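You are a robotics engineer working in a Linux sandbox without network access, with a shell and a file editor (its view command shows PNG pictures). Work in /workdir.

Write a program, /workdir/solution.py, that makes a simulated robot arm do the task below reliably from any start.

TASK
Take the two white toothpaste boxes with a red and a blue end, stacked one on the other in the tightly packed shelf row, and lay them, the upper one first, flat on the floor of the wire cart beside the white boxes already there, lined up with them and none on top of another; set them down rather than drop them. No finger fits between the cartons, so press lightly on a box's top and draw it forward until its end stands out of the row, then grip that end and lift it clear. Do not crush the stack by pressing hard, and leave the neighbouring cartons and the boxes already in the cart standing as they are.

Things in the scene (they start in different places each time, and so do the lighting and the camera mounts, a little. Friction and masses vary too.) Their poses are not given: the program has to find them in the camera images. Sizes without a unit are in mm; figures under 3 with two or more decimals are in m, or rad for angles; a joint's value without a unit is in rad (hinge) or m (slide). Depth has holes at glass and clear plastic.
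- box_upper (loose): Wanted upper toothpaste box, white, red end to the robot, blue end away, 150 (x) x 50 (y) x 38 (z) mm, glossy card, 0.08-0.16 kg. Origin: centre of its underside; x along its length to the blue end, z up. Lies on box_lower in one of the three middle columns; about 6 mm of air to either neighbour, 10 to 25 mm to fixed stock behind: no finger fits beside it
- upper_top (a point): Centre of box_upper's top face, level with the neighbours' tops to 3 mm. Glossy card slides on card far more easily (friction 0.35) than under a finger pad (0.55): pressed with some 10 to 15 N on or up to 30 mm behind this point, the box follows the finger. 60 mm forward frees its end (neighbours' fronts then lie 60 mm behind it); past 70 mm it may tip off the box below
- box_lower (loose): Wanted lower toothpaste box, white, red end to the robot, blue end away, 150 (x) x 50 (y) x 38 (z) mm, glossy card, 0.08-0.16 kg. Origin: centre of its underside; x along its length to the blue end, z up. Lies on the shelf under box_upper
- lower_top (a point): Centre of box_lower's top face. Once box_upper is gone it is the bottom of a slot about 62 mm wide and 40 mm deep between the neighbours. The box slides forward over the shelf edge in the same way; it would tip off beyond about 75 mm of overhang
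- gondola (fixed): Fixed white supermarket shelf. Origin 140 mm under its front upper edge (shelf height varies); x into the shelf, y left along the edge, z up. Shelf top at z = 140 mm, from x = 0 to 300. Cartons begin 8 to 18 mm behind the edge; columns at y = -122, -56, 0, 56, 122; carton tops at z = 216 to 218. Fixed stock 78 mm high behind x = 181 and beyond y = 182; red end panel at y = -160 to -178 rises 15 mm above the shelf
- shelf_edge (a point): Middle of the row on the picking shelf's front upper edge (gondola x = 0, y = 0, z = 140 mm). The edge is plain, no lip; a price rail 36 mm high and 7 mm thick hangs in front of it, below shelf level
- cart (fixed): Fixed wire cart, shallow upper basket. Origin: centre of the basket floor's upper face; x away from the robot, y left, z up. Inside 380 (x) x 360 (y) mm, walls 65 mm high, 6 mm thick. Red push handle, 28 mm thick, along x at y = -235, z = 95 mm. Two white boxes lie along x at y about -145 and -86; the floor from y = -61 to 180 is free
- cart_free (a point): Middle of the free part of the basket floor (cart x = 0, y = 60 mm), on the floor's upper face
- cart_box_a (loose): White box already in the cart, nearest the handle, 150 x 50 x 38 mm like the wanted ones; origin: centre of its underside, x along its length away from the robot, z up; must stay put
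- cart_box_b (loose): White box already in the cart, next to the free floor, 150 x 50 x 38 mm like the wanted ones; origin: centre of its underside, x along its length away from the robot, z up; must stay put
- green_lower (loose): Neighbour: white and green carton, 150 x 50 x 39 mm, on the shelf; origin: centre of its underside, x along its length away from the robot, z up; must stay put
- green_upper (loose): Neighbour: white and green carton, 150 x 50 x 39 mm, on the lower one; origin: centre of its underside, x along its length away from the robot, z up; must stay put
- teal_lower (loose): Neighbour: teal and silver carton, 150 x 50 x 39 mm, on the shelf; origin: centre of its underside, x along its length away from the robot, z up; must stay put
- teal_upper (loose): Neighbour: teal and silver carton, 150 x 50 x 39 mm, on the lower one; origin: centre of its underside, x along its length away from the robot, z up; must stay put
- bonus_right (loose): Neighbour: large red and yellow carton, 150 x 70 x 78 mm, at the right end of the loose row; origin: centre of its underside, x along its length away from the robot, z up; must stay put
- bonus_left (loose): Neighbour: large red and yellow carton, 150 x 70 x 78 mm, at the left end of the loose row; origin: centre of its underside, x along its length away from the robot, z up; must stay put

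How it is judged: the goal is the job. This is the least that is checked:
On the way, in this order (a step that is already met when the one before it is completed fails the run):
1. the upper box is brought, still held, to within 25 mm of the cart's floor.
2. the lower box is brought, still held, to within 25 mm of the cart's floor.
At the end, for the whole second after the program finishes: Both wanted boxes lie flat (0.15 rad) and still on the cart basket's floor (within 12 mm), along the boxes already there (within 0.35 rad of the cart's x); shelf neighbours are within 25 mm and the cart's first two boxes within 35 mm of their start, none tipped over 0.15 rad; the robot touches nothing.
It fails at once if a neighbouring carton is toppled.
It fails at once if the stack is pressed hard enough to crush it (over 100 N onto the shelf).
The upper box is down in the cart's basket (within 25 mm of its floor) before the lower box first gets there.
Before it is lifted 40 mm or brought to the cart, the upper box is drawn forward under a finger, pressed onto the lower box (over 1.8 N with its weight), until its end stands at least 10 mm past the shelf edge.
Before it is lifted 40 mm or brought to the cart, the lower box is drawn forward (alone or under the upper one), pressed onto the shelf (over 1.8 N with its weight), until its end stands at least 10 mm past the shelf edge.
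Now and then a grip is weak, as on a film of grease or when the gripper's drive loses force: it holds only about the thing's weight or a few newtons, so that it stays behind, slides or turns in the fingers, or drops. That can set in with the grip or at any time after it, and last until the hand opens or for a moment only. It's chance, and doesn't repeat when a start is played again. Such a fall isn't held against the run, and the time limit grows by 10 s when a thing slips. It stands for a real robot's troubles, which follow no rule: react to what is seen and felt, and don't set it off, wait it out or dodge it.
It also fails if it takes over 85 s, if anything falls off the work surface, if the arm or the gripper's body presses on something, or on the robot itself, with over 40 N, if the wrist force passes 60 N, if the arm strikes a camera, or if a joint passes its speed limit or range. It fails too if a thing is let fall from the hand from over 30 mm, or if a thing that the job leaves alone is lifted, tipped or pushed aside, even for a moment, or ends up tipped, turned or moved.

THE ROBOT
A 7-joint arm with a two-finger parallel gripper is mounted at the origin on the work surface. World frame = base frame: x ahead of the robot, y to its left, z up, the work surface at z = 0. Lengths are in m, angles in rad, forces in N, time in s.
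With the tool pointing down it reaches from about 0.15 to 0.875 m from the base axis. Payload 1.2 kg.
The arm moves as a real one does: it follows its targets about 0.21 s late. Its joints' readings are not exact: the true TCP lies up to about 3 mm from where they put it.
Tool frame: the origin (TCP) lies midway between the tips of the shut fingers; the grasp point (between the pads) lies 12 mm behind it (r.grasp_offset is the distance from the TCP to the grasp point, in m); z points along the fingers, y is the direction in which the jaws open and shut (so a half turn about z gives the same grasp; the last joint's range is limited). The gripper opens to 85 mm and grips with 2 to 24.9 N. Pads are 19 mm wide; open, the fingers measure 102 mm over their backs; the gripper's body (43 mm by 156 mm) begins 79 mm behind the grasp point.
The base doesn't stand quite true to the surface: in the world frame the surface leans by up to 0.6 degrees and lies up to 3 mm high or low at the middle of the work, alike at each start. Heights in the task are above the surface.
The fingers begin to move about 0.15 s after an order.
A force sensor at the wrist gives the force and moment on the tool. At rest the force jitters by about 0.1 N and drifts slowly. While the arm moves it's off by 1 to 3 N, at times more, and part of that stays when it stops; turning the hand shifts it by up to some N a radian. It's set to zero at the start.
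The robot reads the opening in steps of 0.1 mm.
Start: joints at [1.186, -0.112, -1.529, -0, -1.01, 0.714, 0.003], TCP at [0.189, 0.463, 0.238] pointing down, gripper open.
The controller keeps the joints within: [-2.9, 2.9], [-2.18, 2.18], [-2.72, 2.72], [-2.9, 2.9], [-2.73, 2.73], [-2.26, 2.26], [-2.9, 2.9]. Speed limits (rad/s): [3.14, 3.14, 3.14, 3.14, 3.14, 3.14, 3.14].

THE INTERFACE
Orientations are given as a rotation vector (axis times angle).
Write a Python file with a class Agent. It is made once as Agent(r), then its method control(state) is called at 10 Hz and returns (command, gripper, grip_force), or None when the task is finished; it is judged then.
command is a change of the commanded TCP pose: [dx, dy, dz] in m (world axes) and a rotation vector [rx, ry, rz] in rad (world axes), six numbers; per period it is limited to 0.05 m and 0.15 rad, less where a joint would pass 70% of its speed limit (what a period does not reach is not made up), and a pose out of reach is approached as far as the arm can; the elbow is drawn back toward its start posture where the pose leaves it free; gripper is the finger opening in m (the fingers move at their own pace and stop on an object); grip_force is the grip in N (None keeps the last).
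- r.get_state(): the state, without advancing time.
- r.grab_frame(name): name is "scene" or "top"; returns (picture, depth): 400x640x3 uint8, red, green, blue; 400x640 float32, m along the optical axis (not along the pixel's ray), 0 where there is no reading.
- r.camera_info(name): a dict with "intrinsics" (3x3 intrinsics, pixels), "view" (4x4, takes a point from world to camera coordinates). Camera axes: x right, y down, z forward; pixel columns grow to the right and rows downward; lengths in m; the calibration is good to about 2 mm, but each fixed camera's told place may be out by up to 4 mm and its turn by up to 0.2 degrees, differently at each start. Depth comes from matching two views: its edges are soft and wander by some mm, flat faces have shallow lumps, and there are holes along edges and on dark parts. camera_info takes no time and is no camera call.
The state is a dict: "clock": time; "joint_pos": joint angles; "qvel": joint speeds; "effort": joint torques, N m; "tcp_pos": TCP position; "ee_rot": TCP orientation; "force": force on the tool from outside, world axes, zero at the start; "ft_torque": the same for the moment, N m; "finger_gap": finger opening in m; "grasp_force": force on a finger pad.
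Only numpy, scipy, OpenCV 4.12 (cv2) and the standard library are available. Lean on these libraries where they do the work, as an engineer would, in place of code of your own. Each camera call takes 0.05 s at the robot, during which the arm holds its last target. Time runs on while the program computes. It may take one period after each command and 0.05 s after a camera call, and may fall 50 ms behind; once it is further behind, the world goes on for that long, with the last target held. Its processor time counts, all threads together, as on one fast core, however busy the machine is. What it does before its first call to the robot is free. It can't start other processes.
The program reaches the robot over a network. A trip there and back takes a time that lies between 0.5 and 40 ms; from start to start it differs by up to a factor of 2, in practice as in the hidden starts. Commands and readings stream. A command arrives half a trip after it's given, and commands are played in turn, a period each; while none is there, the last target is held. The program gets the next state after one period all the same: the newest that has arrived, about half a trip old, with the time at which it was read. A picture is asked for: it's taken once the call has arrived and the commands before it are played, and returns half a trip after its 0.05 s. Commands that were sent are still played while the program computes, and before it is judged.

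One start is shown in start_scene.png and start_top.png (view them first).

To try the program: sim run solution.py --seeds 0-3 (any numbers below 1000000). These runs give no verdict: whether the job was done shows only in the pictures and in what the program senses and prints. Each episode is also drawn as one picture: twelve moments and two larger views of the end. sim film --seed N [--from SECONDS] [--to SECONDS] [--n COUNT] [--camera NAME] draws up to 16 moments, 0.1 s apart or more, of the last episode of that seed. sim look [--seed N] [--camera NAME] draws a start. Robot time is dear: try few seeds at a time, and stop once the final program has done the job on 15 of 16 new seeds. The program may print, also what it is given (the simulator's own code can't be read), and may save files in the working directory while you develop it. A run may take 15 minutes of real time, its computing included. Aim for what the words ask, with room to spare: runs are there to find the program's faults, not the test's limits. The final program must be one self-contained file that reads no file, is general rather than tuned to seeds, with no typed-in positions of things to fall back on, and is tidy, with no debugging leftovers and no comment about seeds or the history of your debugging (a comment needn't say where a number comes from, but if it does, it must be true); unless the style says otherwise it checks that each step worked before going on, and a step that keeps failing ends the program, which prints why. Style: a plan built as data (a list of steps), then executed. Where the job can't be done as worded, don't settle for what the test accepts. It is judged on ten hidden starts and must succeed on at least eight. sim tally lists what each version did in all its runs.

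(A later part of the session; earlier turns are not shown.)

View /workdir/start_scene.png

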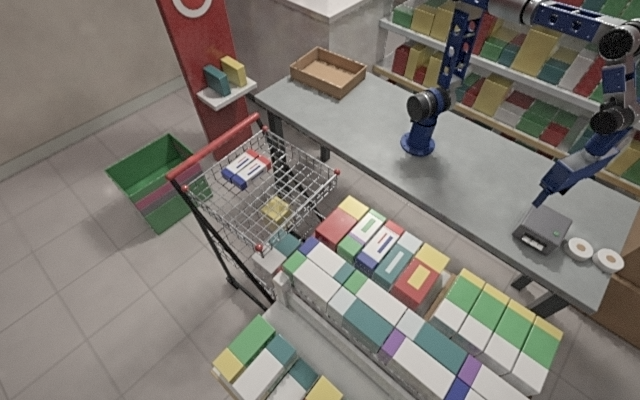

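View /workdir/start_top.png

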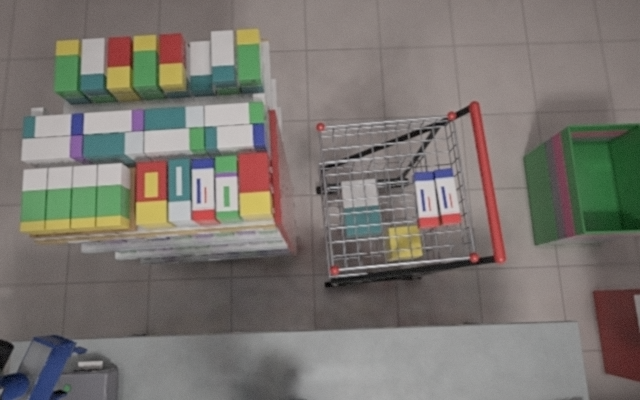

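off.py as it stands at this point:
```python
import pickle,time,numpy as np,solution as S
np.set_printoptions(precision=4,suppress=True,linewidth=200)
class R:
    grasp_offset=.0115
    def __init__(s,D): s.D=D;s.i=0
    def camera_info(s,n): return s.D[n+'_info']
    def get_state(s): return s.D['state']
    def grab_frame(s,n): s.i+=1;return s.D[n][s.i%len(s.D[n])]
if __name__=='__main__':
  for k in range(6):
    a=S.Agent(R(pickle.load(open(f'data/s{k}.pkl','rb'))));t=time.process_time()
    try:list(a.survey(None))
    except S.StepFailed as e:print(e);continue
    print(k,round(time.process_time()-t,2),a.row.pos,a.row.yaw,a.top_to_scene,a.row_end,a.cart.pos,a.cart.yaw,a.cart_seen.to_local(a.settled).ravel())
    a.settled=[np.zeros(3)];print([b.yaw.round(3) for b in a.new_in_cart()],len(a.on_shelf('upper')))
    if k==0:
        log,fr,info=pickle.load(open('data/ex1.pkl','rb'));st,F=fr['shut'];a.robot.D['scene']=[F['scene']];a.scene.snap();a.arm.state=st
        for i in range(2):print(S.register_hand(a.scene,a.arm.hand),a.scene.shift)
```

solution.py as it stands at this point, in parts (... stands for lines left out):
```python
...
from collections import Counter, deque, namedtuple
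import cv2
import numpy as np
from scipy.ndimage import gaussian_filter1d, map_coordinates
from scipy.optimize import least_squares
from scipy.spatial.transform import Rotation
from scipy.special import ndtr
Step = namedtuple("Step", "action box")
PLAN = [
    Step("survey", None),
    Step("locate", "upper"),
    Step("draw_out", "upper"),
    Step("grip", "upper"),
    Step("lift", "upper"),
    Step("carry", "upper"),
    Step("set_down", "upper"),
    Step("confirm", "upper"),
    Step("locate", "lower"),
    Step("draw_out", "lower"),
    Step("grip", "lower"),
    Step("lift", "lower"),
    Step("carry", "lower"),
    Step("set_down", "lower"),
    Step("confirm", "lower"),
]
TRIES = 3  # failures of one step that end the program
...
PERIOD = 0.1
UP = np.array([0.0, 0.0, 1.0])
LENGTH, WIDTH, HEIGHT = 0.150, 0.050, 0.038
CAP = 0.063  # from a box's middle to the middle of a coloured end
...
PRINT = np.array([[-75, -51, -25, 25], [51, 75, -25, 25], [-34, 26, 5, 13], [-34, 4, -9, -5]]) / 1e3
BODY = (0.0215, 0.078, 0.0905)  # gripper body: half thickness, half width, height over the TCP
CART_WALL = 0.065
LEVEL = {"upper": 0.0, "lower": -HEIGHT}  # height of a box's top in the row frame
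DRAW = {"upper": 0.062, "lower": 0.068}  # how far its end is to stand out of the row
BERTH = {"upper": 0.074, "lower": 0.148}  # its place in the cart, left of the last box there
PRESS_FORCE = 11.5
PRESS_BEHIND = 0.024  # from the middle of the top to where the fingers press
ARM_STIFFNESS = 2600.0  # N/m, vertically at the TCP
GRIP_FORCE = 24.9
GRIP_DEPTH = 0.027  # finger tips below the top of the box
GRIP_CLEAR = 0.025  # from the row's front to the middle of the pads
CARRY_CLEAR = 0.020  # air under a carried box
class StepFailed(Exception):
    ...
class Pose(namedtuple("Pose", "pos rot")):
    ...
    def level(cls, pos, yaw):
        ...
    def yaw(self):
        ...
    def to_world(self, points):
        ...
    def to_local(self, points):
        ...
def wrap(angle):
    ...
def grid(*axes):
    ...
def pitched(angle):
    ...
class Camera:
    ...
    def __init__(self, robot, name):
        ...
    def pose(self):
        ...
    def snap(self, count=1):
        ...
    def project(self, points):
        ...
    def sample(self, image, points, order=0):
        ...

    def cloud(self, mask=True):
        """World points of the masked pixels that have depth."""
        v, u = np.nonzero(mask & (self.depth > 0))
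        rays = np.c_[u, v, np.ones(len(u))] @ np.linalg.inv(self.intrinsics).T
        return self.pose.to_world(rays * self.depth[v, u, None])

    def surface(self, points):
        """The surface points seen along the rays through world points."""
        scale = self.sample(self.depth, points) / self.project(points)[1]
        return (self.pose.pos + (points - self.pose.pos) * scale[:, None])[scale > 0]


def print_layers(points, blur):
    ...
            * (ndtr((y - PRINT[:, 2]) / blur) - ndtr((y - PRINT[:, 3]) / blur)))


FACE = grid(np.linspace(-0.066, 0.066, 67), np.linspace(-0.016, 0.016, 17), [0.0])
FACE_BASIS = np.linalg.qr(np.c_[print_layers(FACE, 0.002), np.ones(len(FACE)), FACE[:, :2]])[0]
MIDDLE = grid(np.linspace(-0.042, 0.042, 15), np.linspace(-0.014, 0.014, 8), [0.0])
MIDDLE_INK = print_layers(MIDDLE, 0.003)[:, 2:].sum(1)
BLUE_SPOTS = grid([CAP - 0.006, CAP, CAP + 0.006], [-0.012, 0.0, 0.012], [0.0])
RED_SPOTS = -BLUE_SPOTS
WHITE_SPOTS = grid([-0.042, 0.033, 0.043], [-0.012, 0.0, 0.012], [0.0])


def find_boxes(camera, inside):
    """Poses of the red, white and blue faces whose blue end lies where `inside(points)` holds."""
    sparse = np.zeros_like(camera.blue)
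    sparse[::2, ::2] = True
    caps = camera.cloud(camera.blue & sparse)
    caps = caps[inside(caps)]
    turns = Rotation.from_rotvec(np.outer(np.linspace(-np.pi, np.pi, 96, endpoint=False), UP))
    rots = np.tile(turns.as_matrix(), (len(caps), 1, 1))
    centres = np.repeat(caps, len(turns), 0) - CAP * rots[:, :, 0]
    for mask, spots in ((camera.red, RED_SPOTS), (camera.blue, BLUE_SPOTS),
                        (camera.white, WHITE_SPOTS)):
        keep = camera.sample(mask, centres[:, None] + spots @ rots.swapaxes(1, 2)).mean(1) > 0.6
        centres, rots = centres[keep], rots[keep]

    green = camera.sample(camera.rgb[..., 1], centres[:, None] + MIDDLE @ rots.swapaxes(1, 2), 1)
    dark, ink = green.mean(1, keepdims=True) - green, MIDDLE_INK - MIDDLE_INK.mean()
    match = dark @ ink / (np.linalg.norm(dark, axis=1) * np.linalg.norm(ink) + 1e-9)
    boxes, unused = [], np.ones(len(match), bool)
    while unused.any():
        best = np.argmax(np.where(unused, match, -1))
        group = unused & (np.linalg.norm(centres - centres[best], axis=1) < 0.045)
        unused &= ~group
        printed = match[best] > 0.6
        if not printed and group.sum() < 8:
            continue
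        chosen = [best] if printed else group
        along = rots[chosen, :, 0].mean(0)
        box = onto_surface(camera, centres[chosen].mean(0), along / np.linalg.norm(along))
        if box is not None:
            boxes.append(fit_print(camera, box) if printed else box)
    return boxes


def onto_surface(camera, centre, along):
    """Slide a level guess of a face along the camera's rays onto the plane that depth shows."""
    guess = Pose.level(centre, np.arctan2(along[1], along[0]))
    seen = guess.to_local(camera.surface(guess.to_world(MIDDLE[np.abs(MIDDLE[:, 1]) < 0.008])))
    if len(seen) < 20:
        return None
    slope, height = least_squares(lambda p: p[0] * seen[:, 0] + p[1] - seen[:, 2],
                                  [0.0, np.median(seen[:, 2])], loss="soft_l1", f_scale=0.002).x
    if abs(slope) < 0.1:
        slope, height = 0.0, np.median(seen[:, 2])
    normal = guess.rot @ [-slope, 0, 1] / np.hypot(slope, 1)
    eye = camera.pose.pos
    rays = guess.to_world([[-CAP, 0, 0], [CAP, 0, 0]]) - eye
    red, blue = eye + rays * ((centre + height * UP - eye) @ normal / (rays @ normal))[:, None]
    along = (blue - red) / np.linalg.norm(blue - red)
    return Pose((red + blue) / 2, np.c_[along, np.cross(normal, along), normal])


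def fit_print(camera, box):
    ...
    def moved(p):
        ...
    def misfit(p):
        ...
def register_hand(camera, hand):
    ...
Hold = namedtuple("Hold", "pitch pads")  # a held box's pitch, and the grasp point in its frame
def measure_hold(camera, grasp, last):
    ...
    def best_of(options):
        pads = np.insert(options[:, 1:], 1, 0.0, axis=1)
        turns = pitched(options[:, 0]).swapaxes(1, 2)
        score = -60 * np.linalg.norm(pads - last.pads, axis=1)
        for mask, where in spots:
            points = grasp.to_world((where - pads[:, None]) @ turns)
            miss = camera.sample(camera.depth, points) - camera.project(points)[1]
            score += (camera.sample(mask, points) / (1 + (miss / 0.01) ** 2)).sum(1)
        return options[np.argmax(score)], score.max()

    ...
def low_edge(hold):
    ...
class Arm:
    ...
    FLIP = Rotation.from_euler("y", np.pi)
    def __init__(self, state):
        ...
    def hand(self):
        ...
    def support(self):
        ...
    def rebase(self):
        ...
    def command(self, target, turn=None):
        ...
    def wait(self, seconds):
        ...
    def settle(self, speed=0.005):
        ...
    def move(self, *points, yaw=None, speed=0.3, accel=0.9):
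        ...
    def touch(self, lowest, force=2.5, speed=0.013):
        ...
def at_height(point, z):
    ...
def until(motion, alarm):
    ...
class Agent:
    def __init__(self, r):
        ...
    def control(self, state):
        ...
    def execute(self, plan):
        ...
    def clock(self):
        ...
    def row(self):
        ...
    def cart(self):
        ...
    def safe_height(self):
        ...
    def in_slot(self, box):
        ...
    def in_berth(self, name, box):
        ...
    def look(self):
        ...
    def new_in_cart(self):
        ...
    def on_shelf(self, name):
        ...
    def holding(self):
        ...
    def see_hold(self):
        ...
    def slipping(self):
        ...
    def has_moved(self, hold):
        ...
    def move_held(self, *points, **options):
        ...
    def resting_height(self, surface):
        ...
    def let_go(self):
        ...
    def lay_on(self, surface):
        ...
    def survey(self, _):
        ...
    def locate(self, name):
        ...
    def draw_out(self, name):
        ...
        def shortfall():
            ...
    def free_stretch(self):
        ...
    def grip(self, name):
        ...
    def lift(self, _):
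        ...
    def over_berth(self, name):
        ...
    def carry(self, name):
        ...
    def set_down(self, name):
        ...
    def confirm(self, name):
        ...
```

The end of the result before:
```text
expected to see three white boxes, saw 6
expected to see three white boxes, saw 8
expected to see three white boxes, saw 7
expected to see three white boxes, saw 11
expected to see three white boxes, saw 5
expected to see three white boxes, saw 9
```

```bash
cd /workdir; sed 's/^        printed = match\[best\] > 0.6/&;print(centres[best],match[best].round(2),group.sum(),rots[best,:,0])/' solution.py > sdbg.py; sed 's/import pickle,time,numpy as np,solution/import pickle,time,numpy as np,sdbg/' off.py > off2.py; python3 off2.py
```

```text
[0.6184 0.1335 0.1936] 0.94 238 [ 0.9914 -0.1305  0.    ]
[ 0.5812 -0.4116  0.048 ] 0.89 192 [0.9914 0.1305 0.    ]
[ 0.6308 -0.3498  0.0534] 0.86 153 [0.9914 0.1305 0.    ]
[ 0.6546 -0.3423 -0.027 ] 0.25 2 [0.9979 0.0654 0.    ]
[ 0.5962 -0.4585  0.0537] 0.24 98 [0.5556 0.8315 0.    ]
[ 0.6864 -0.4536  0.0269] -0.08 88 [-0.5    0.866  0.   ]
[ 0.6277 -0.4731  0.0227] -0.2 9 [0.4423 0.8969 0.    ]
[ 0.7012 -0.4754 -0.0181] -0.26 6 [-0.5556  0.8315  0.    ]
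[ 0.7469 -0.3995  0.0475] -0.3 5 [-0.8315  0.5556  0.    ]
expected to see three white boxes, saw 6
[ 0.5471 -0.4509  0.0422] 0.96 384 [1. 0. 0.]
[ 0.5435 -0.3885  0.0455] 0.95 260 [0.9979 0.0654 0.    ]
[0.6049 0.2726 0.1905] 0.94 216 [0.9914 0.1305 0.    ]
[ 0.5562 -0.405  -0.0007] 0.39 24 [ 0.9469 -0.3214  0.    ]
[ 0.573  -0.5048  0.0423] 0.23 102 [0.5   0.866 0.   ]
[0.6266 0.315  0.1862] 0.1 2 [ 0.6593 -0.7518  0.    ]
[ 0.6823 -0.4888  0.0208] 0.05 30 [-0.9914  0.1305  0.    ]
[0.6472 0.2395 0.1859] 0.02 17 [0.1951 0.9808 0.    ]
[ 0.5852 -0.526   0.0041] -0.08 7 [0.7071 0.7071 0.    ]
[ 0.6352 -0.534   0.0261] -0.11 61 [-0.4423  0.8969  0.    ]
expected to see three white boxes, saw 8
[ 0.5528 -0.3686  0.0419] 0.95 310 [ 0.9914 -0.1305  0.    ]
[0.6024 0.2504 0.2232] 0.92 246 [ 0.9979 -0.0654  0.    ]
[ 0.5663 -0.4268  0.0541] 0.89 185 [ 0.9979 -0.0654  0.    ]
[ 0.5876 -0.44    0.0154] 0.52 9 [1. 0. 0.]
[ 0.5884 -0.482   0.0552] 0.24 114 [0.5556 0.8315 0.    ]
[ 0.5652 -0.3568 -0.0016] 0.2 5 [ 0.9979 -0.0654  0.    ]
[ 0.5936 -0.5118  0.0201] 0.01 2 [0.6593 0.7518 0.    ]
[ 0.6593 -0.5226  0.0201] -0.03 69 [-0.3827  0.9239  0.    ]
[ 0.7051 -0.4715  0.0154] -0.08 9 [-0.866  0.5    0.   ]
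[ 0.5805 -0.4252 -0.0275] -0.14 5 [0.8969 0.4423 0.    ]
[ 0.6435 -0.5014  0.0578] -0.2 45 [-0.2588  0.9659  0.    ]
[ 0.6908 -0.4654  0.0583] -0.21 2 [-0.9239  0.3827  0.    ]
expected to see three white boxes, saw 7
[0.5885 0.1926 0.2243] 0.98 266 [1. 0. 0.]
[ 0.533  -0.4565  0.0535] 0.96 372 [ 0.9914 -0.1305  0.    ]
[ 0.5462 -0.3953  0.0595] 0.96 248 [ 0.9979 -0.0654  0.    ]
[0.6558 0.2745 0.2245] 0.58 53 [ 0. -1.  0.]
[ 0.5517 -0.4591 -0.0162] 0.4 20 [0.9979 0.0654 0.    ]
[ 0.554  -0.4155  0.0031] 0.37 1 [ 0.8969 -0.4423  0.    ]
[ 0.546  -0.5138  0.0548] 0.14 93 [0.6088 0.7934 0.    ]
[ 0.6216 -0.5417  0.0456] 0.1 100 [-0.3827  0.9239  0.    ]
[0.6207 0.2287 0.2233] 0.05 22 [ 0.5   -0.866  0.   ]
[ 0.6628 -0.4979  0.0171] -0.05 33 [-0.866  0.5    0.   ]
[ 0.6292 -0.5564 -0.0031] -0.05 9 [-0.2588  0.9659  0.    ]
[ 0.5684 -0.5401 -0.0031] -0.14 11 [0.7071 0.7071 0.    ]
[0.6172 0.1571 0.2244] -0.18 19 [0.3827 0.9239 0.    ]
expected to see three white boxes, saw 11
[0.6425 0.2668 0.2182] 0.96 199 [ 0.9979 -0.0654  0.    ]
[ 0.5248 -0.4582  0.048 ] 0.96 405 [ 0.9979 -0.0654  0.    ]
[ 0.5306 -0.3987  0.0442] 0.89 201 [1. 0. 0.]
[ 0.5351 -0.5134  0.0516] 0.36 100 [0.7518 0.6593 0.    ]
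[ 0.5379 -0.4457  0.0057] 0.02 7 [ 0.9914 -0.1305  0.    ]
[ 0.6083 -0.5142  0.0282] 0.01 88 [-0.1951  0.9808  0.    ]
[ 0.5595 -0.5439  0.0256] -0.15 1 [0.5556 0.8315 0.    ]
[ 0.6265 -0.5706 -0.0411] -0.27 3 [-0.1951  0.9808  0.    ]
expected to see three white boxes, saw 5
[0.6205 0.2424 0.2045] 0.97 227 [ 0.9979 -0.0654  0.    ]
[ 0.54   -0.4647  0.0417] 0.96 224 [ 0.9979 -0.0654  0.    ]
[ 0.5126 -0.4005  0.0448] 0.95 246 [ 0.9914 -0.1305  0.    ]
[0.6205 0.3181 0.2046] 0.37 11 [-0.1305 -0.9914  0.    ]
[ 0.5456 -0.5148  0.0474] 0.29 81 [0.7071 0.7071 0.    ]
[0.6622 0.2756 0.1999] 0.23 23 [ 0.3214 -0.9469  0.    ]
[ 0.6513 -0.4994  0.0422] 0.2 76 [-0.7518  0.6593  0.    ]
[ 0.645  -0.5401  0.0029] 0.1 23 [-0.4423  0.8969  0.    ]
[ 0.5342 -0.4102 -0.0034] 0.1 11 [ 0.9979 -0.0654  0.    ]
[0.6463 0.2055 0.202 ] -0.06 1 [0.5556 0.8315 0.    ]
[ 0.6187 -0.5719 -0.0189] -0.21 1 [-0.2588  0.9659  0.    ]
[ 0.6197 -0.542   0.0424] -0.33 8 [-0.3827  0.9239  0.    ]
expected to see three white boxes, saw 9
```

```bash
cd /workdir; python3 - <<'E'
s=open('solution.py').read()
a=s.index("    boxes, unused = [], np.ones(len(match), bool)");b=s.index("def onto_surface")
s=s[:a]+'''    # A face without the bars (a box on its side or back) counts only if depth shows it level.
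    points = centres[:, None] + np.r_[BLUE_SPOTS, RED_SPOTS, WHITE_SPOTS] @ rots.swapaxes(1, 2)
    level = np.mean(np.abs(camera.depth_miss(points)) < 0.008, axis=1) > 0.8
    boxes, unused = [], (match > PRINT_MATCH) | level
    while unused.any():
        best = np.argmax(np.where(unused, match, -1))
        group = unused & (np.linalg.norm(centres - centres[best], axis=1) < 0.035)
        unused &= ~group
        printed = match[best] > PRINT_MATCH
        if not printed and group.sum() < 25:
            continue
        chosen = [best] if printed else group
        box = onto_surface(camera, centres[chosen].mean(0), rots[chosen, :, 0].mean(0))
        if box is not None:
            boxes.append(fit_print(camera, box) if printed else box)
            outline = camera.project(boxes[-1].to_world(OUTLINE))[0].astype(np.float32)
            ends = camera.project(centres + CAP * rots[:, :, 0])[0]
            unused &= [cv2.pointPolygonTest(outline, end, True) < -2 for end in ends]
    return boxes


'''+s[b:]
s=s.replace('''    def surface(self, points):''','''    def depth_miss(self, points):
        """How far behind world points the surface seen along their rays lies."""
        return self.sample(self.depth, points) - self.project(points)[1]

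    def surface(self, points):''')
s=s.replace('''            miss = camera.sample(camera.depth, points) - camera.project(points)[1]
''','''            miss = camera.depth_miss(points)
''')
s=s.replace('''BLUE_SPOTS = grid''','''PRINT_MATCH = 0.72  # correlation from which the bars count as seen
OUTLINE = np.array([[1, 1, 0], [1, -1, 0], [-1, -1, 0], [-1, 1, 0]]) * [LENGTH / 2, WIDTH / 2, 0]
BLUE_SPOTS = grid''',1)
open('solution.py','w').write(s)
E
OMP_NUM_THREADS=1 python3 off.py
```

```text
0 0.13 [0.6127 0.1321 0.1917] -0.09720871981324004 [-0.0081 -0.0016 -0.0038] -0.0975045488170886 [ 0.6262 -0.3492  0.0159] 0.03604817863672588 [-0.0551 -0.0587  0.0375  0.      0.      0.0385]
[np.float64(0.046), np.float64(0.026)] 1
True [0.0117 0.0028 0.0019]
True [0.0116 0.0029 0.0019]
1 0.14 [0.6092 0.2708 0.1904] 0.09267389234797538 [ 0.0036 -0.006   0.0022] -0.15620634941781136 [ 0.5441 -0.3924  0.0071] -0.011072300398180296 [ 0.      0.      0.0371  0.0074 -0.0607  0.0389]
[np.float64(-0.019), np.float64(-0.003)] 1
2 0.15 [0.6002 0.2504 0.2191] -0.08405645395330631 [-0.0058  0.0025 -0.0065] -0.21118583970744872 [ 0.5455 -0.3648  0.011 ] -0.1104074793460646 [ 0.      0.      0.0369  0.0274 -0.0573  0.0391]
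[np.float64(-0.125), np.float64(-0.096)] 1
3 0.14 [0.5886 0.1944 0.2212] 0.02186374452611577 [ 0.0009  0.0035 -0.0054] -0.15358875904239305 [ 0.5468 -0.395   0.0157] -0.07164846843327227 [-0.01   -0.0602  0.0372  0.      0.      0.0388]
[np.float64(-0.09), np.float64(-0.054)] 1
4 0.14 [0.6384 0.2667 0.2256] -0.08783100208281004 [0.0003 0.0029 0.0041] -0.21046917101361134 [ 0.5304 -0.3958  0.0126] -0.09611956515214597 [ 0.      0.      0.0378 -0.0021 -0.0609  0.0382]
[np.float64(-0.103), np.float64(-0.089)] 1
5 0.14 [0.623  0.2423 0.2077] -0.041154522606861206 [ 0.0011 -0.0003  0.005 ] -0.1547598950665656 [ 0.5151 -0.3997  0.011 ] -0.12016536538499521 [ 0.03   -0.0602  0.0378  0.      0.      0.0382]
[np.float64(-0.093), np.float64(-0.147)] 1
```

```bash
cd /workdir; cat > tail.py <<'E'

import pickle
np.set_printoptions(precision=1,suppress=True,linewidth=200)
_A=Agent
class Agent(_A):
    def __init__(s,r):
        s.log=[];s.fr=[];s.stepname='';s.t0=0;s.holds=[]
        for n in set(p.action for p in PLAN):
            def w(box,n=n,f=getattr(s,n)):
                s.stepname=n+' '+str(box);s.t0=s.clock;s.holds=[]
                try: yield from f(box)
                finally: print('  %.1f'%s.clock,s.stepname,' '.join(s.holds))
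            setattr(s,n,w)
        super().__init__(r)
    def keep(s,tag,c):
        s.fr.append((tag,s.clock,s.arm.state,c.name,c.rgb.astype('u1'),c.depth.astype('f2' if 0 else 'f4'),c.shift.copy(),None if s.hold is None else tuple(s.hold)))
    def look(s):
        t=s.looked_at
        yield from super().look()
        if t!=s.looked_at:
            s.keep('look',s.scene);s.keep('look',s.top);s.holds.append('shift%s'%(s.scene.shift*1e3))
    def locate(s,n):
        yield from _A.locate(s,n)
        s.holds.append('box%s yaw %.3f'%(s.row.to_local(s.box.pos)*1e3,s.box.yaw-s.row.yaw))
    def in_berth(s,n,b):
        s.holds.append('berth%s %.3f'%((s.cart.to_local(b.pos)-[0,BERTH[n],HEIGHT])*1e3,b.yaw-s.cart.yaw));return super().in_berth(n,b)
    def see_hold(s):
        h=super().see_hold();s.keep('hold',s.scene)
        s.holds.append('None' if h is None else '(%.2f %.0f %.0f)'%(h.pitch,h.pads[0]*1e3,h.pads[2]*1e3));return h
    def inject(s,c): return c
    def control(s,st):
        try:c=super().control(st)
        except Exception:
            import traceback;print(traceback.format_exc());c=None
        s.log.append((st,s.arm.target.copy(),s.stepname))
        if c is None or st['clock']>110:
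            n='data/run_%d.pkl'%int(abs(np.linalg.inv(s.top.told)[0][3])*1e7);print(n,'t2s',s.top_to_scene*1e3)
            pickle.dump((s.log,s.fr,{k:s.robot.camera_info(k) for k in('top','scene')}),open(n,'wb'));return None
        return s.inject(c)
E
cat solution.py tail.py > dev.py; sim run dev.py --seeds 0-1
```

```text
seed 0: stopped at 52.47 s: the program stopped with an error, or used up its computing time (52.47 s, 0.25 s of it while the program computed)
  peaks (forces smoothed over 0.04 s; joint_speed as a share of its limit): {'wrist_N': 12.21, 'joint_speed': 0.29}
  printed:
    Traceback (most recent call last):
      File "/workdir/dev.py", line 757, in control
        pickle.dump((s.log,s.fr,{k:s.robot.camera_info(k) for k in('top','scene')}),open(n,'wb'));return None
        ~~~~~~~~~~~^^^^^^^^^^^^^^^^^^^^^^^^^^^^^^^^^^^^^^^^^^^^^^^^^^^^^^^^^^^^^^^^^^^^^^^^^^^^^^
    OSError: [Errno 27] File too large
      0.1 survey None 
      3.4 locate upper shift[14.9  2.9  2. ] box[-0.2 -0.2 -0.4] yaw 0.005
      12.1 locate upper shift[11.6  3.  -1. ] box[-61.    1.7   0.9] yaw 0.014
      12.1 locate upper shift[11.6  3.  -1. ] box[-61.    1.7   0.9] yaw 0.014
      15.5 grip upper 
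      17.1 lift upper (-0.00 -37 -14) (0.02 -39 -12) (0.02 -41 -10) (-0.00 -41 -14)
      19.6 carry upper (0.02 -37 -16) (0.04 -35 -18) (0.02 -41 -16) (-0.00 -41 -14) (-0.00 -41 -14) (-0.04 -39 -10)
      24.4 set_down upper (0.04 -39 -18) (-0.00 -41 -20) (-0.00 -43 -24) (-0.00 -41 -24) (0.08 -41 -26) (0.02 -39 -16)
      28.1 confirm upper shift[12.2  2.2 -1. ] berth[ 1.9  4.5 -0.7] -0.033
      28.1 locate lower box[-59.2   1.6 -36.2] yaw 0.006
      35.8 locate lower shift[11.8  3.  -1. ] box[-66.8   2.2 -35.9] yaw 0.004
      35.8 locate lower shift[11.8  3.  -1. ] box[-66.8   2.2 -35.9] yaw 0.004
      39.5 grip lower 
      41.8 lift lower (-0.06 -35 -14) (-0.02 -37 -12) (-0.04 -35 -8) (0.06 -35 -14) (0.02 -35 -14) (-0.02 -35 -14)
      44.1 carry lower (0.02 -29 -16) (-0.00 -25 -14) (0.02 -31 -16) (0.04 -33 -16) (0.08 -33 -20) (-0.04 -37 -12)
      48.9 set_down lower (-0.00 -37 -18) (-0.04 -35 -20) (-0.04 -35 -22) (-0.02 -35 -20) (-0.02 -35 -14)
      52.4 confirm lower shift[12.2  2.3 -1. ] berth[ 2.3  3.9 -2.1] -0.051
    52.4 s: both boxes lie in the cart
    data/run_530095.pkl t2s [-7.8 -1.4 -4.1]
seed 1: stopped at 54.83 s: the program stopped with an error, or used up its computing time (54.83 s, 0.27 s of it while the program computed)
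  peaks (forces smoothed over 0.04 s; joint_speed as a share of its limit): {'wrist_N': 12.55, 'joint_speed': 0.28}
  printed:
    Traceback (most recent call last):
      File "/workdir/dev.py", line 757, in control
        pickle.dump((s.log,s.fr,{k:s.robot.camera_info(k) for k in('top','scene')}),open(n,'wb'));return None
        ~~~~~~~~~~~^^^^^^^^^^^^^^^^^^^^^^^^^^^^^^^^^^^^^^^^^^^^^^^^^^^^^^^^^^^^^^^^^^^^^^^^^^^^^^
    OSError: [Errno 27] File too large
      0.1 survey None 
      3.2 locate upper shift[ 4.4 -2.1 -1.6] box[-0.4 -0.1 -0.6] yaw 0.003
      12.2 locate upper shift[ 5.  -1.7 -0.5] box[-60.    2.1   0.3] yaw -0.005
      12.2 locate upper shift[ 5.  -1.7 -0.5] box[-60.    2.1   0.3] yaw -0.005
      15.7 grip upper 
      17.3 lift upper (-0.00 -38 -16) (0.02 -38 -12) (-0.02 -40 -10) (0.02 -40 -16)
      20.5 carry upper (0.02 -38 -16) (-0.00 -36 -16) (0.02 -40 -16) (-0.00 -44 -14) (0.06 -44 -18) (-0.06 -46 -6) (0.02 -42 -14) (0.04 -40 -18)
      25.0 set_down upper (0.06 -40 -18) (-0.06 -42 -16) (-0.06 -44 -18) (-0.04 -40 -18) (0.02 -42 -20) (-0.02 -40 -12)
      29.2 confirm upper shift[ 5.  -1.7 -0.5] berth[ 1.6 -0.1 -0.1] -0.008
      29.2 locate lower box[-56.9  -0.9 -37.1] yaw 0.011
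      37.5 locate lower shift[ 5.  -1.7 -0.5] box[-70.    2.6 -37.3] yaw -0.011
      37.5 locate lower shift[ 5.  -1.7 -0.5] box[-70.    2.6 -37.3] yaw -0.011
      41.2 grip lower 
      43.5 lift lower (-0.00 -32 -16) (0.02 -32 -14) (0.04 -30 -12) (0.02 -30 -12) (-0.00 -30 -12) (-0.02 -30 -14)
      46.4 carry lower (-0.00 -26 -16) (0.02 -22 -16) (-0.02 -32 -14) (-0.00 -34 -14) (-0.00 -32 -14) (0.02 -32 -14) (0.02 -32 -10)
      50.9 set_down lower (0.04 -30 -16) (-0.00 -32 -20) (-0.00 -34 -24) (-0.00 -32 -24) (-0.08 -32 -14) (0.06 -28 -18)
      54.7 confirm lower shift[ 5.1 -1.7 -0.5] berth[1.1 0.7 1.3] -0.024
    54.7 s: both boxes lie in the cart
    data/run_304123.pkl t2s [ 4.1 -5.9  3.1]
seed 0 drawn, picture: /workdir/pics/film_9_0.png
seed 1 drawn, picture: /workdir/pics/film_9_1.png
2 run
```

View /workdir/pics/film_9_0.png

```bash
cd /workdir; ls -la data; wc -l solution.py; sim film --seed 0 --from 6 --to 17.5 --n 12 --camera scene
```

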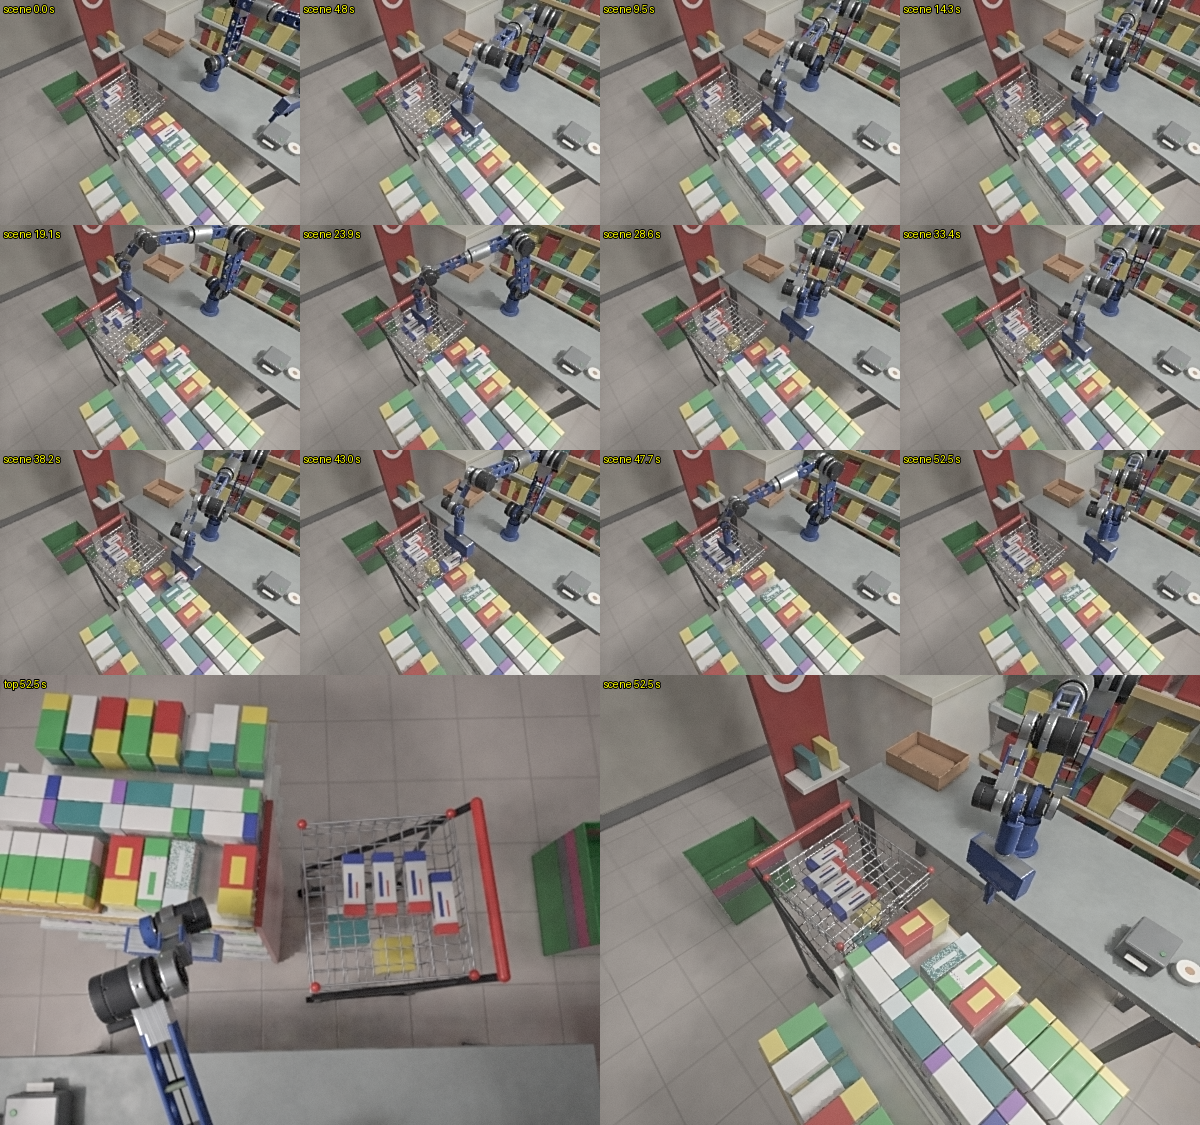

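```text
total 239716
drwxr-xr-x 2 agent agent     4096 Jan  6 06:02 .
drwxr-xr-x 4 agent agent     4096 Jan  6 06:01 ..
-rw-r--r-- 1 agent agent 25199718 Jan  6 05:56 ex1.pkl
-rw-r--r-- 1 agent agent 67108864 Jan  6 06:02 run_304123.pkl
-rw-r--r-- 1 agent agent 67108864 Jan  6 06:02 run_530095.pkl
-rw-r--r-- 1 agent agent 14338181 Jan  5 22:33 s0.pkl
-rw-r--r-- 1 agent agent 14338181 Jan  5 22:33 s1.pkl
-rw-r--r-- 1 agent agent 14338181 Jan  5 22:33 s2.pkl
-rw-r--r-- 1 agent agent 14338181 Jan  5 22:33 s3.pkl
-rw-r--r-- 1 agent agent 14338181 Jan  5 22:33 s4.pkl
-rw-r--r-- 1 agent agent 14338181 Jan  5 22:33 s5.pkl
719 solution.py
picture: /workdir/pics/part_0_0.png
```

```bash
cd /workdir; rm data/run_*; python3 - <<'E'
s=open('tail.py').read()
s=s.replace("c.rgb.astype('u1'),c.depth.astype('f2' if 0 else 'f4')","c.rgb[:330,:(560 if tag=='look' else 470)].astype('u1'),(c.depth[:330,:(560 if tag=='look' else 470)]*1e4).astype('u2')")
s=s.replace("pickle.dump((s.log,s.fr,","pickle.dump((s.log,s.fr[:76],")
s=s.replace("yield from _A.locate(s,n)","yield from super().locate(n)")
open('tail.py','w').write(s)
E
cat solution.py tail.py > dev.py; sim run dev.py --seeds 2-5 | cut -c1-230
```

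```text
seed 2: ran (49.76 s, 0.28 s of it while the program computed)
  peaks (forces smoothed over 0.04 s; joint_speed as a share of its limit): {'wrist_N': 12.02, 'joint_speed': 0.41}
  printed:
      0.1 survey None 
      3.2 locate upper shift[ 9.3 -2.4  3.2] box[-0.2 -0.1 -0.4] yaw 0.000
      12.4 locate upper shift[ 9.1 -2.4  3.4] box[-60.4   3.6   1.2] yaw -0.003
      12.4 locate upper shift[ 9.1 -2.4  3.4] box[-60.4   3.6   1.2] yaw -0.003
      15.9 grip upper 
      17.5 lift upper (0.02 -38 -18) (-0.00 -38 -10) (0.04 -40 -14) (-0.00 -42 -16)
      21.6 carry upper (-0.06 -40 -10) (-0.00 -34 -14) (-0.00 -44 -14) (0.14 -42 -12) (0.14 -40 -14) (0.12 -42 -12) (0.20 -40 -14) (0.14 -42 -12) (0.20 -40 -16) (0.14 -40 -12)
      26.5 set_down upper (0.10 -42 -10) (0.10 -42 -18) (0.16 -38 -24) (0.10 -40 -18) (0.14 -40 -18) (0.12 -40 -10)
      30.7 confirm upper shift[ 9.2 -2.4  3.4] berth[ 6.6  2.9 -1. ] -0.002
      30.7 locate lower box[-60.4   3.1 -36.8] yaw 0.006
      30.7 draw_out lower 
      34.5 grip lower 
      36.7 lift lower (-0.00 -42 -16) (0.06 -40 -16) (-0.00 -42 -10) (-0.00 -42 -10) (0.02 -42 -14) (-0.00 -38 -16)
      39.5 carry lower (-0.02 -38 -12) (-0.00 -36 -14) (-0.00 -38 -14) (-0.02 -40 -14) (-0.06 -40 -10) (-0.00 -38 -12) (-0.04 -42 -10)
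      44.4 set_down lower (-0.06 -44 -14) (-0.00 -42 -22) (-0.04 -44 -22) (-0.02 -42 -20) (-0.00 -40 -20) (-0.02 -42 -14)
      48.4 confirm lower shift[ 9.2 -2.3  3.4] berth[ 3.6  2.2 -2.8] -0.041
    48.4 s: both boxes lie in the cart
    data/run_58118.pkl t2s [-5.9  2.4 -6.5]
seed 3: ran (48.26 s, 0.28 s of it while the program computed)
  peaks (forces smoothed over 0.04 s; joint_speed as a share of its limit): {'wrist_N': 12.14, 'joint_speed': 0.28}
  printed:
      0.1 survey None 
      3.2 locate upper shift[9.4 2.1 2.9] box[0.  0.  0.1] yaw 0.006
      12.3 locate upper shift[6.9 1.6 0.6] box[-60.7   1.4   0.8] yaw 0.009
      12.3 locate upper shift[6.9 1.6 0.6] box[-60.7   1.4   0.8] yaw 0.009
      15.7 grip upper 
      17.3 lift upper (-0.02 -41 -14) (-0.02 -39 -10) (-0.04 -41 -8) (0.02 -41 -16)
      21.1 carry upper (-0.00 -39 -16) (0.04 -33 -16) (0.12 -39 -10) (0.12 -41 -12) (0.12 -41 -12) (0.20 -41 -14) (0.16 -41 -8) (0.10 -39 -4) (0.22 -41 -14)
      25.7 set_down upper (0.12 -39 -6) (0.12 -43 -14) (0.14 -39 -18) (0.14 -41 -22) (0.16 -41 -18) (0.20 -39 -16)
      29.7 confirm upper shift[6.8 1.7 0.6] berth[ 2.1  5.4 -1. ] 0.007
      29.7 locate lower box[-62.7   2.1 -36.6] yaw 0.008
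      29.7 draw_out lower 
      33.5 grip lower 
      35.8 lift lower (-0.00 -39 -16) (0.02 -37 -14) (-0.00 -35 -12) (0.02 -37 -12) (-0.00 -37 -12) (-0.00 -37 -16)
      38.3 carry lower (-0.02 -33 -14) (0.02 -31 -16) (-0.02 -39 -12) (-0.04 -39 -10) (-0.02 -37 -14) (-0.02 -41 -14)
      43.5 set_down lower (-0.04 -37 -12) (-0.06 -41 -18) (-0.00 -37 -26) (0.02 -39 -26) (-0.02 -39 -22) (-0.04 -43 -18) (-0.02 -41 -16)
      46.9 confirm lower shift[6.7 2.4 0.6] berth[ 2.4  4.1 -2.7] -0.052
    46.9 s: both boxes lie in the cart
    data/run_513894.pkl t2s [ 0.9  3.5 -5.9]
seed 4: ran (50.42 s, 0.25 s of it while the program computed)
  peaks (forces smoothed over 0.04 s; joint_speed as a share of its limit): {'wrist_N': 11.09, 'joint_speed': 0.28}
  printed:
      0.1 survey None 
      3.3 locate upper shift[ 9.9  1.  -1.8] box[0.1 0.1 0.5] yaw 0.001
      12.4 locate upper shift[ 9.2  0.8 -2.4] box[-60.9   2.8   0.5] yaw 0.011
      12.4 locate upper shift[ 9.2  0.8 -2.4] box[-60.9   2.8   0.5] yaw 0.011
      15.9 grip upper 
      17.5 lift upper (-0.04 -41 -12) (0.02 -41 -12) (-0.02 -41 -8) (-0.00 -39 -14)
      20.7 carry upper (-0.04 -37 -12) (0.02 -31 -14) (-0.00 -43 -12) (-0.00 -43 -12) (-0.00 -41 -12) (-0.02 -43 -14) (0.02 -41 -14) (-0.02 -43 -12)
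      25.7 set_down upper (-0.04 -43 -12) (-0.04 -43 -20) (-0.00 -41 -24) (-0.06 -43 -22) (-0.06 -43 -16) (0.04 -41 -18)
      30.0 confirm upper shift[ 9.5  0.8 -2.4] berth[ 0.3  4.6 -1. ] -0.022
      30.0 locate lower box[-62.4   3.1 -38. ] yaw 0.020
      30.0 draw_out lower 
      33.8 grip lower 
      36.0 lift lower (-0.04 -42 -12) (-0.02 -40 -12) (-0.00 -42 -10) (-0.00 -42 -10) (-0.06 -40 -8) (-0.02 -40 -14)
      38.9 carry lower (-0.02 -36 -14) (-0.00 -34 -14) (-0.00 -40 -14) (-0.00 -44 -14) (-0.02 -40 -12) (-0.02 -42 -14) (-0.02 -44 -12)
      45.4 set_down lower (0.02 -42 -16) (-0.14 -44 -10) (-0.08 -44 -8) (-0.18 -44 -4) (0.02 -44 -24) (-0.00 -42 -16) (-0.00 -42 -20) (0.02 -44 -24) (-0.04 -42 -18) (-0.00 -42 -18)
      49.0 confirm lower shift[ 8.9  1.8 -2.4] berth[-1.8  3.7 -3.5] -0.053
    49.0 s: both boxes lie in the cart
    data/run_995860.pkl t2s [0.4 3.  3.6]
seed 5: ran (47.01 s, 0.38 s of it while the program computed)
  peaks (forces smoothed over 0.04 s; joint_speed as a share of its limit): {'wrist_N': 12.32, 'joint_speed': 0.28}
  printed:
      0.1 survey None 
      3.3 locate upper shift[ 5.9  0.1 -2.5] box[0.3 0.1 0.6] yaw 0.003
      11.7 locate upper shift[ 5.1  1.1 -2.6] box[-61.2   2.6  -0.1] yaw -0.002
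      11.7 locate upper shift[ 5.1  1.1 -2.6] box[-61.2   2.6  -0.1] yaw -0.002
      15.2 grip upper 
      16.8 lift upper (0.02 -39 -16) (0.04 -35 -14) (-0.04 -39 -8) (-0.00 -41 -14)
      19.8 carry upper (0.02 -39 -16) (-0.06 -35 -10) (-0.02 -39 -14) (-0.04 -43 -10) (-0.00 -45 -14) (0.04 -43 -14) (-0.00 -45 -14) (-0.04 -43 -10)
      24.5 set_down upper (-0.00 -39 -18) (-0.02 -43 -22) (-0.08 -43 -18) (-0.00 -43 -22) (-0.06 -45 -14) (-0.04 -41 -12)
      28.6 confirm upper shift[ 5.5  0.4 -2.6] berth[ 0.9  2.8 -0.2] -0.025
      28.6 locate lower box[-60.4   2.4 -37.8] yaw 0.016
      28.6 draw_out lower 
      32.4 grip lower 
      34.6 lift lower (-0.02 -38 -14) (0.02 -38 -14) (0.02 -42 -12) (-0.02 -40 -8) (-0.00 -42 -12) (-0.00 -44 -16)
      37.4 carry lower (-0.04 -38 -12) (-0.04 -36 -12) (-0.00 -38 -14) (0.02 -44 -16) (-0.02 -42 -12) (-0.02 -44 -14) (-0.04 -42 -10)
      42.1 set_down lower (-0.02 -42 -14) (-0.12 -46 -12) (-0.06 -46 -18) (-0.04 -44 -20) (0.04 -42 -24) (-0.00 -42 -16)
      45.5 confirm lower shift[ 5.2  1.2 -2.6] berth[ 1.3  0.5 -3.7] -0.048
    45.5 s: both boxes lie in the cart
    data/run_30521.pkl t2s [ 0.7 -0.6  5.1]
seed 2 drawn, picture: /workdir/pics/film_13_2.png
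seed 3 drawn, picture: /workdir/pics/film_13_3.png
seed 4 drawn, picture: /workdir/pics/film_13_4.png
seed 5 drawn, picture: /workdir/pics/film_13_5.png
4 run
```

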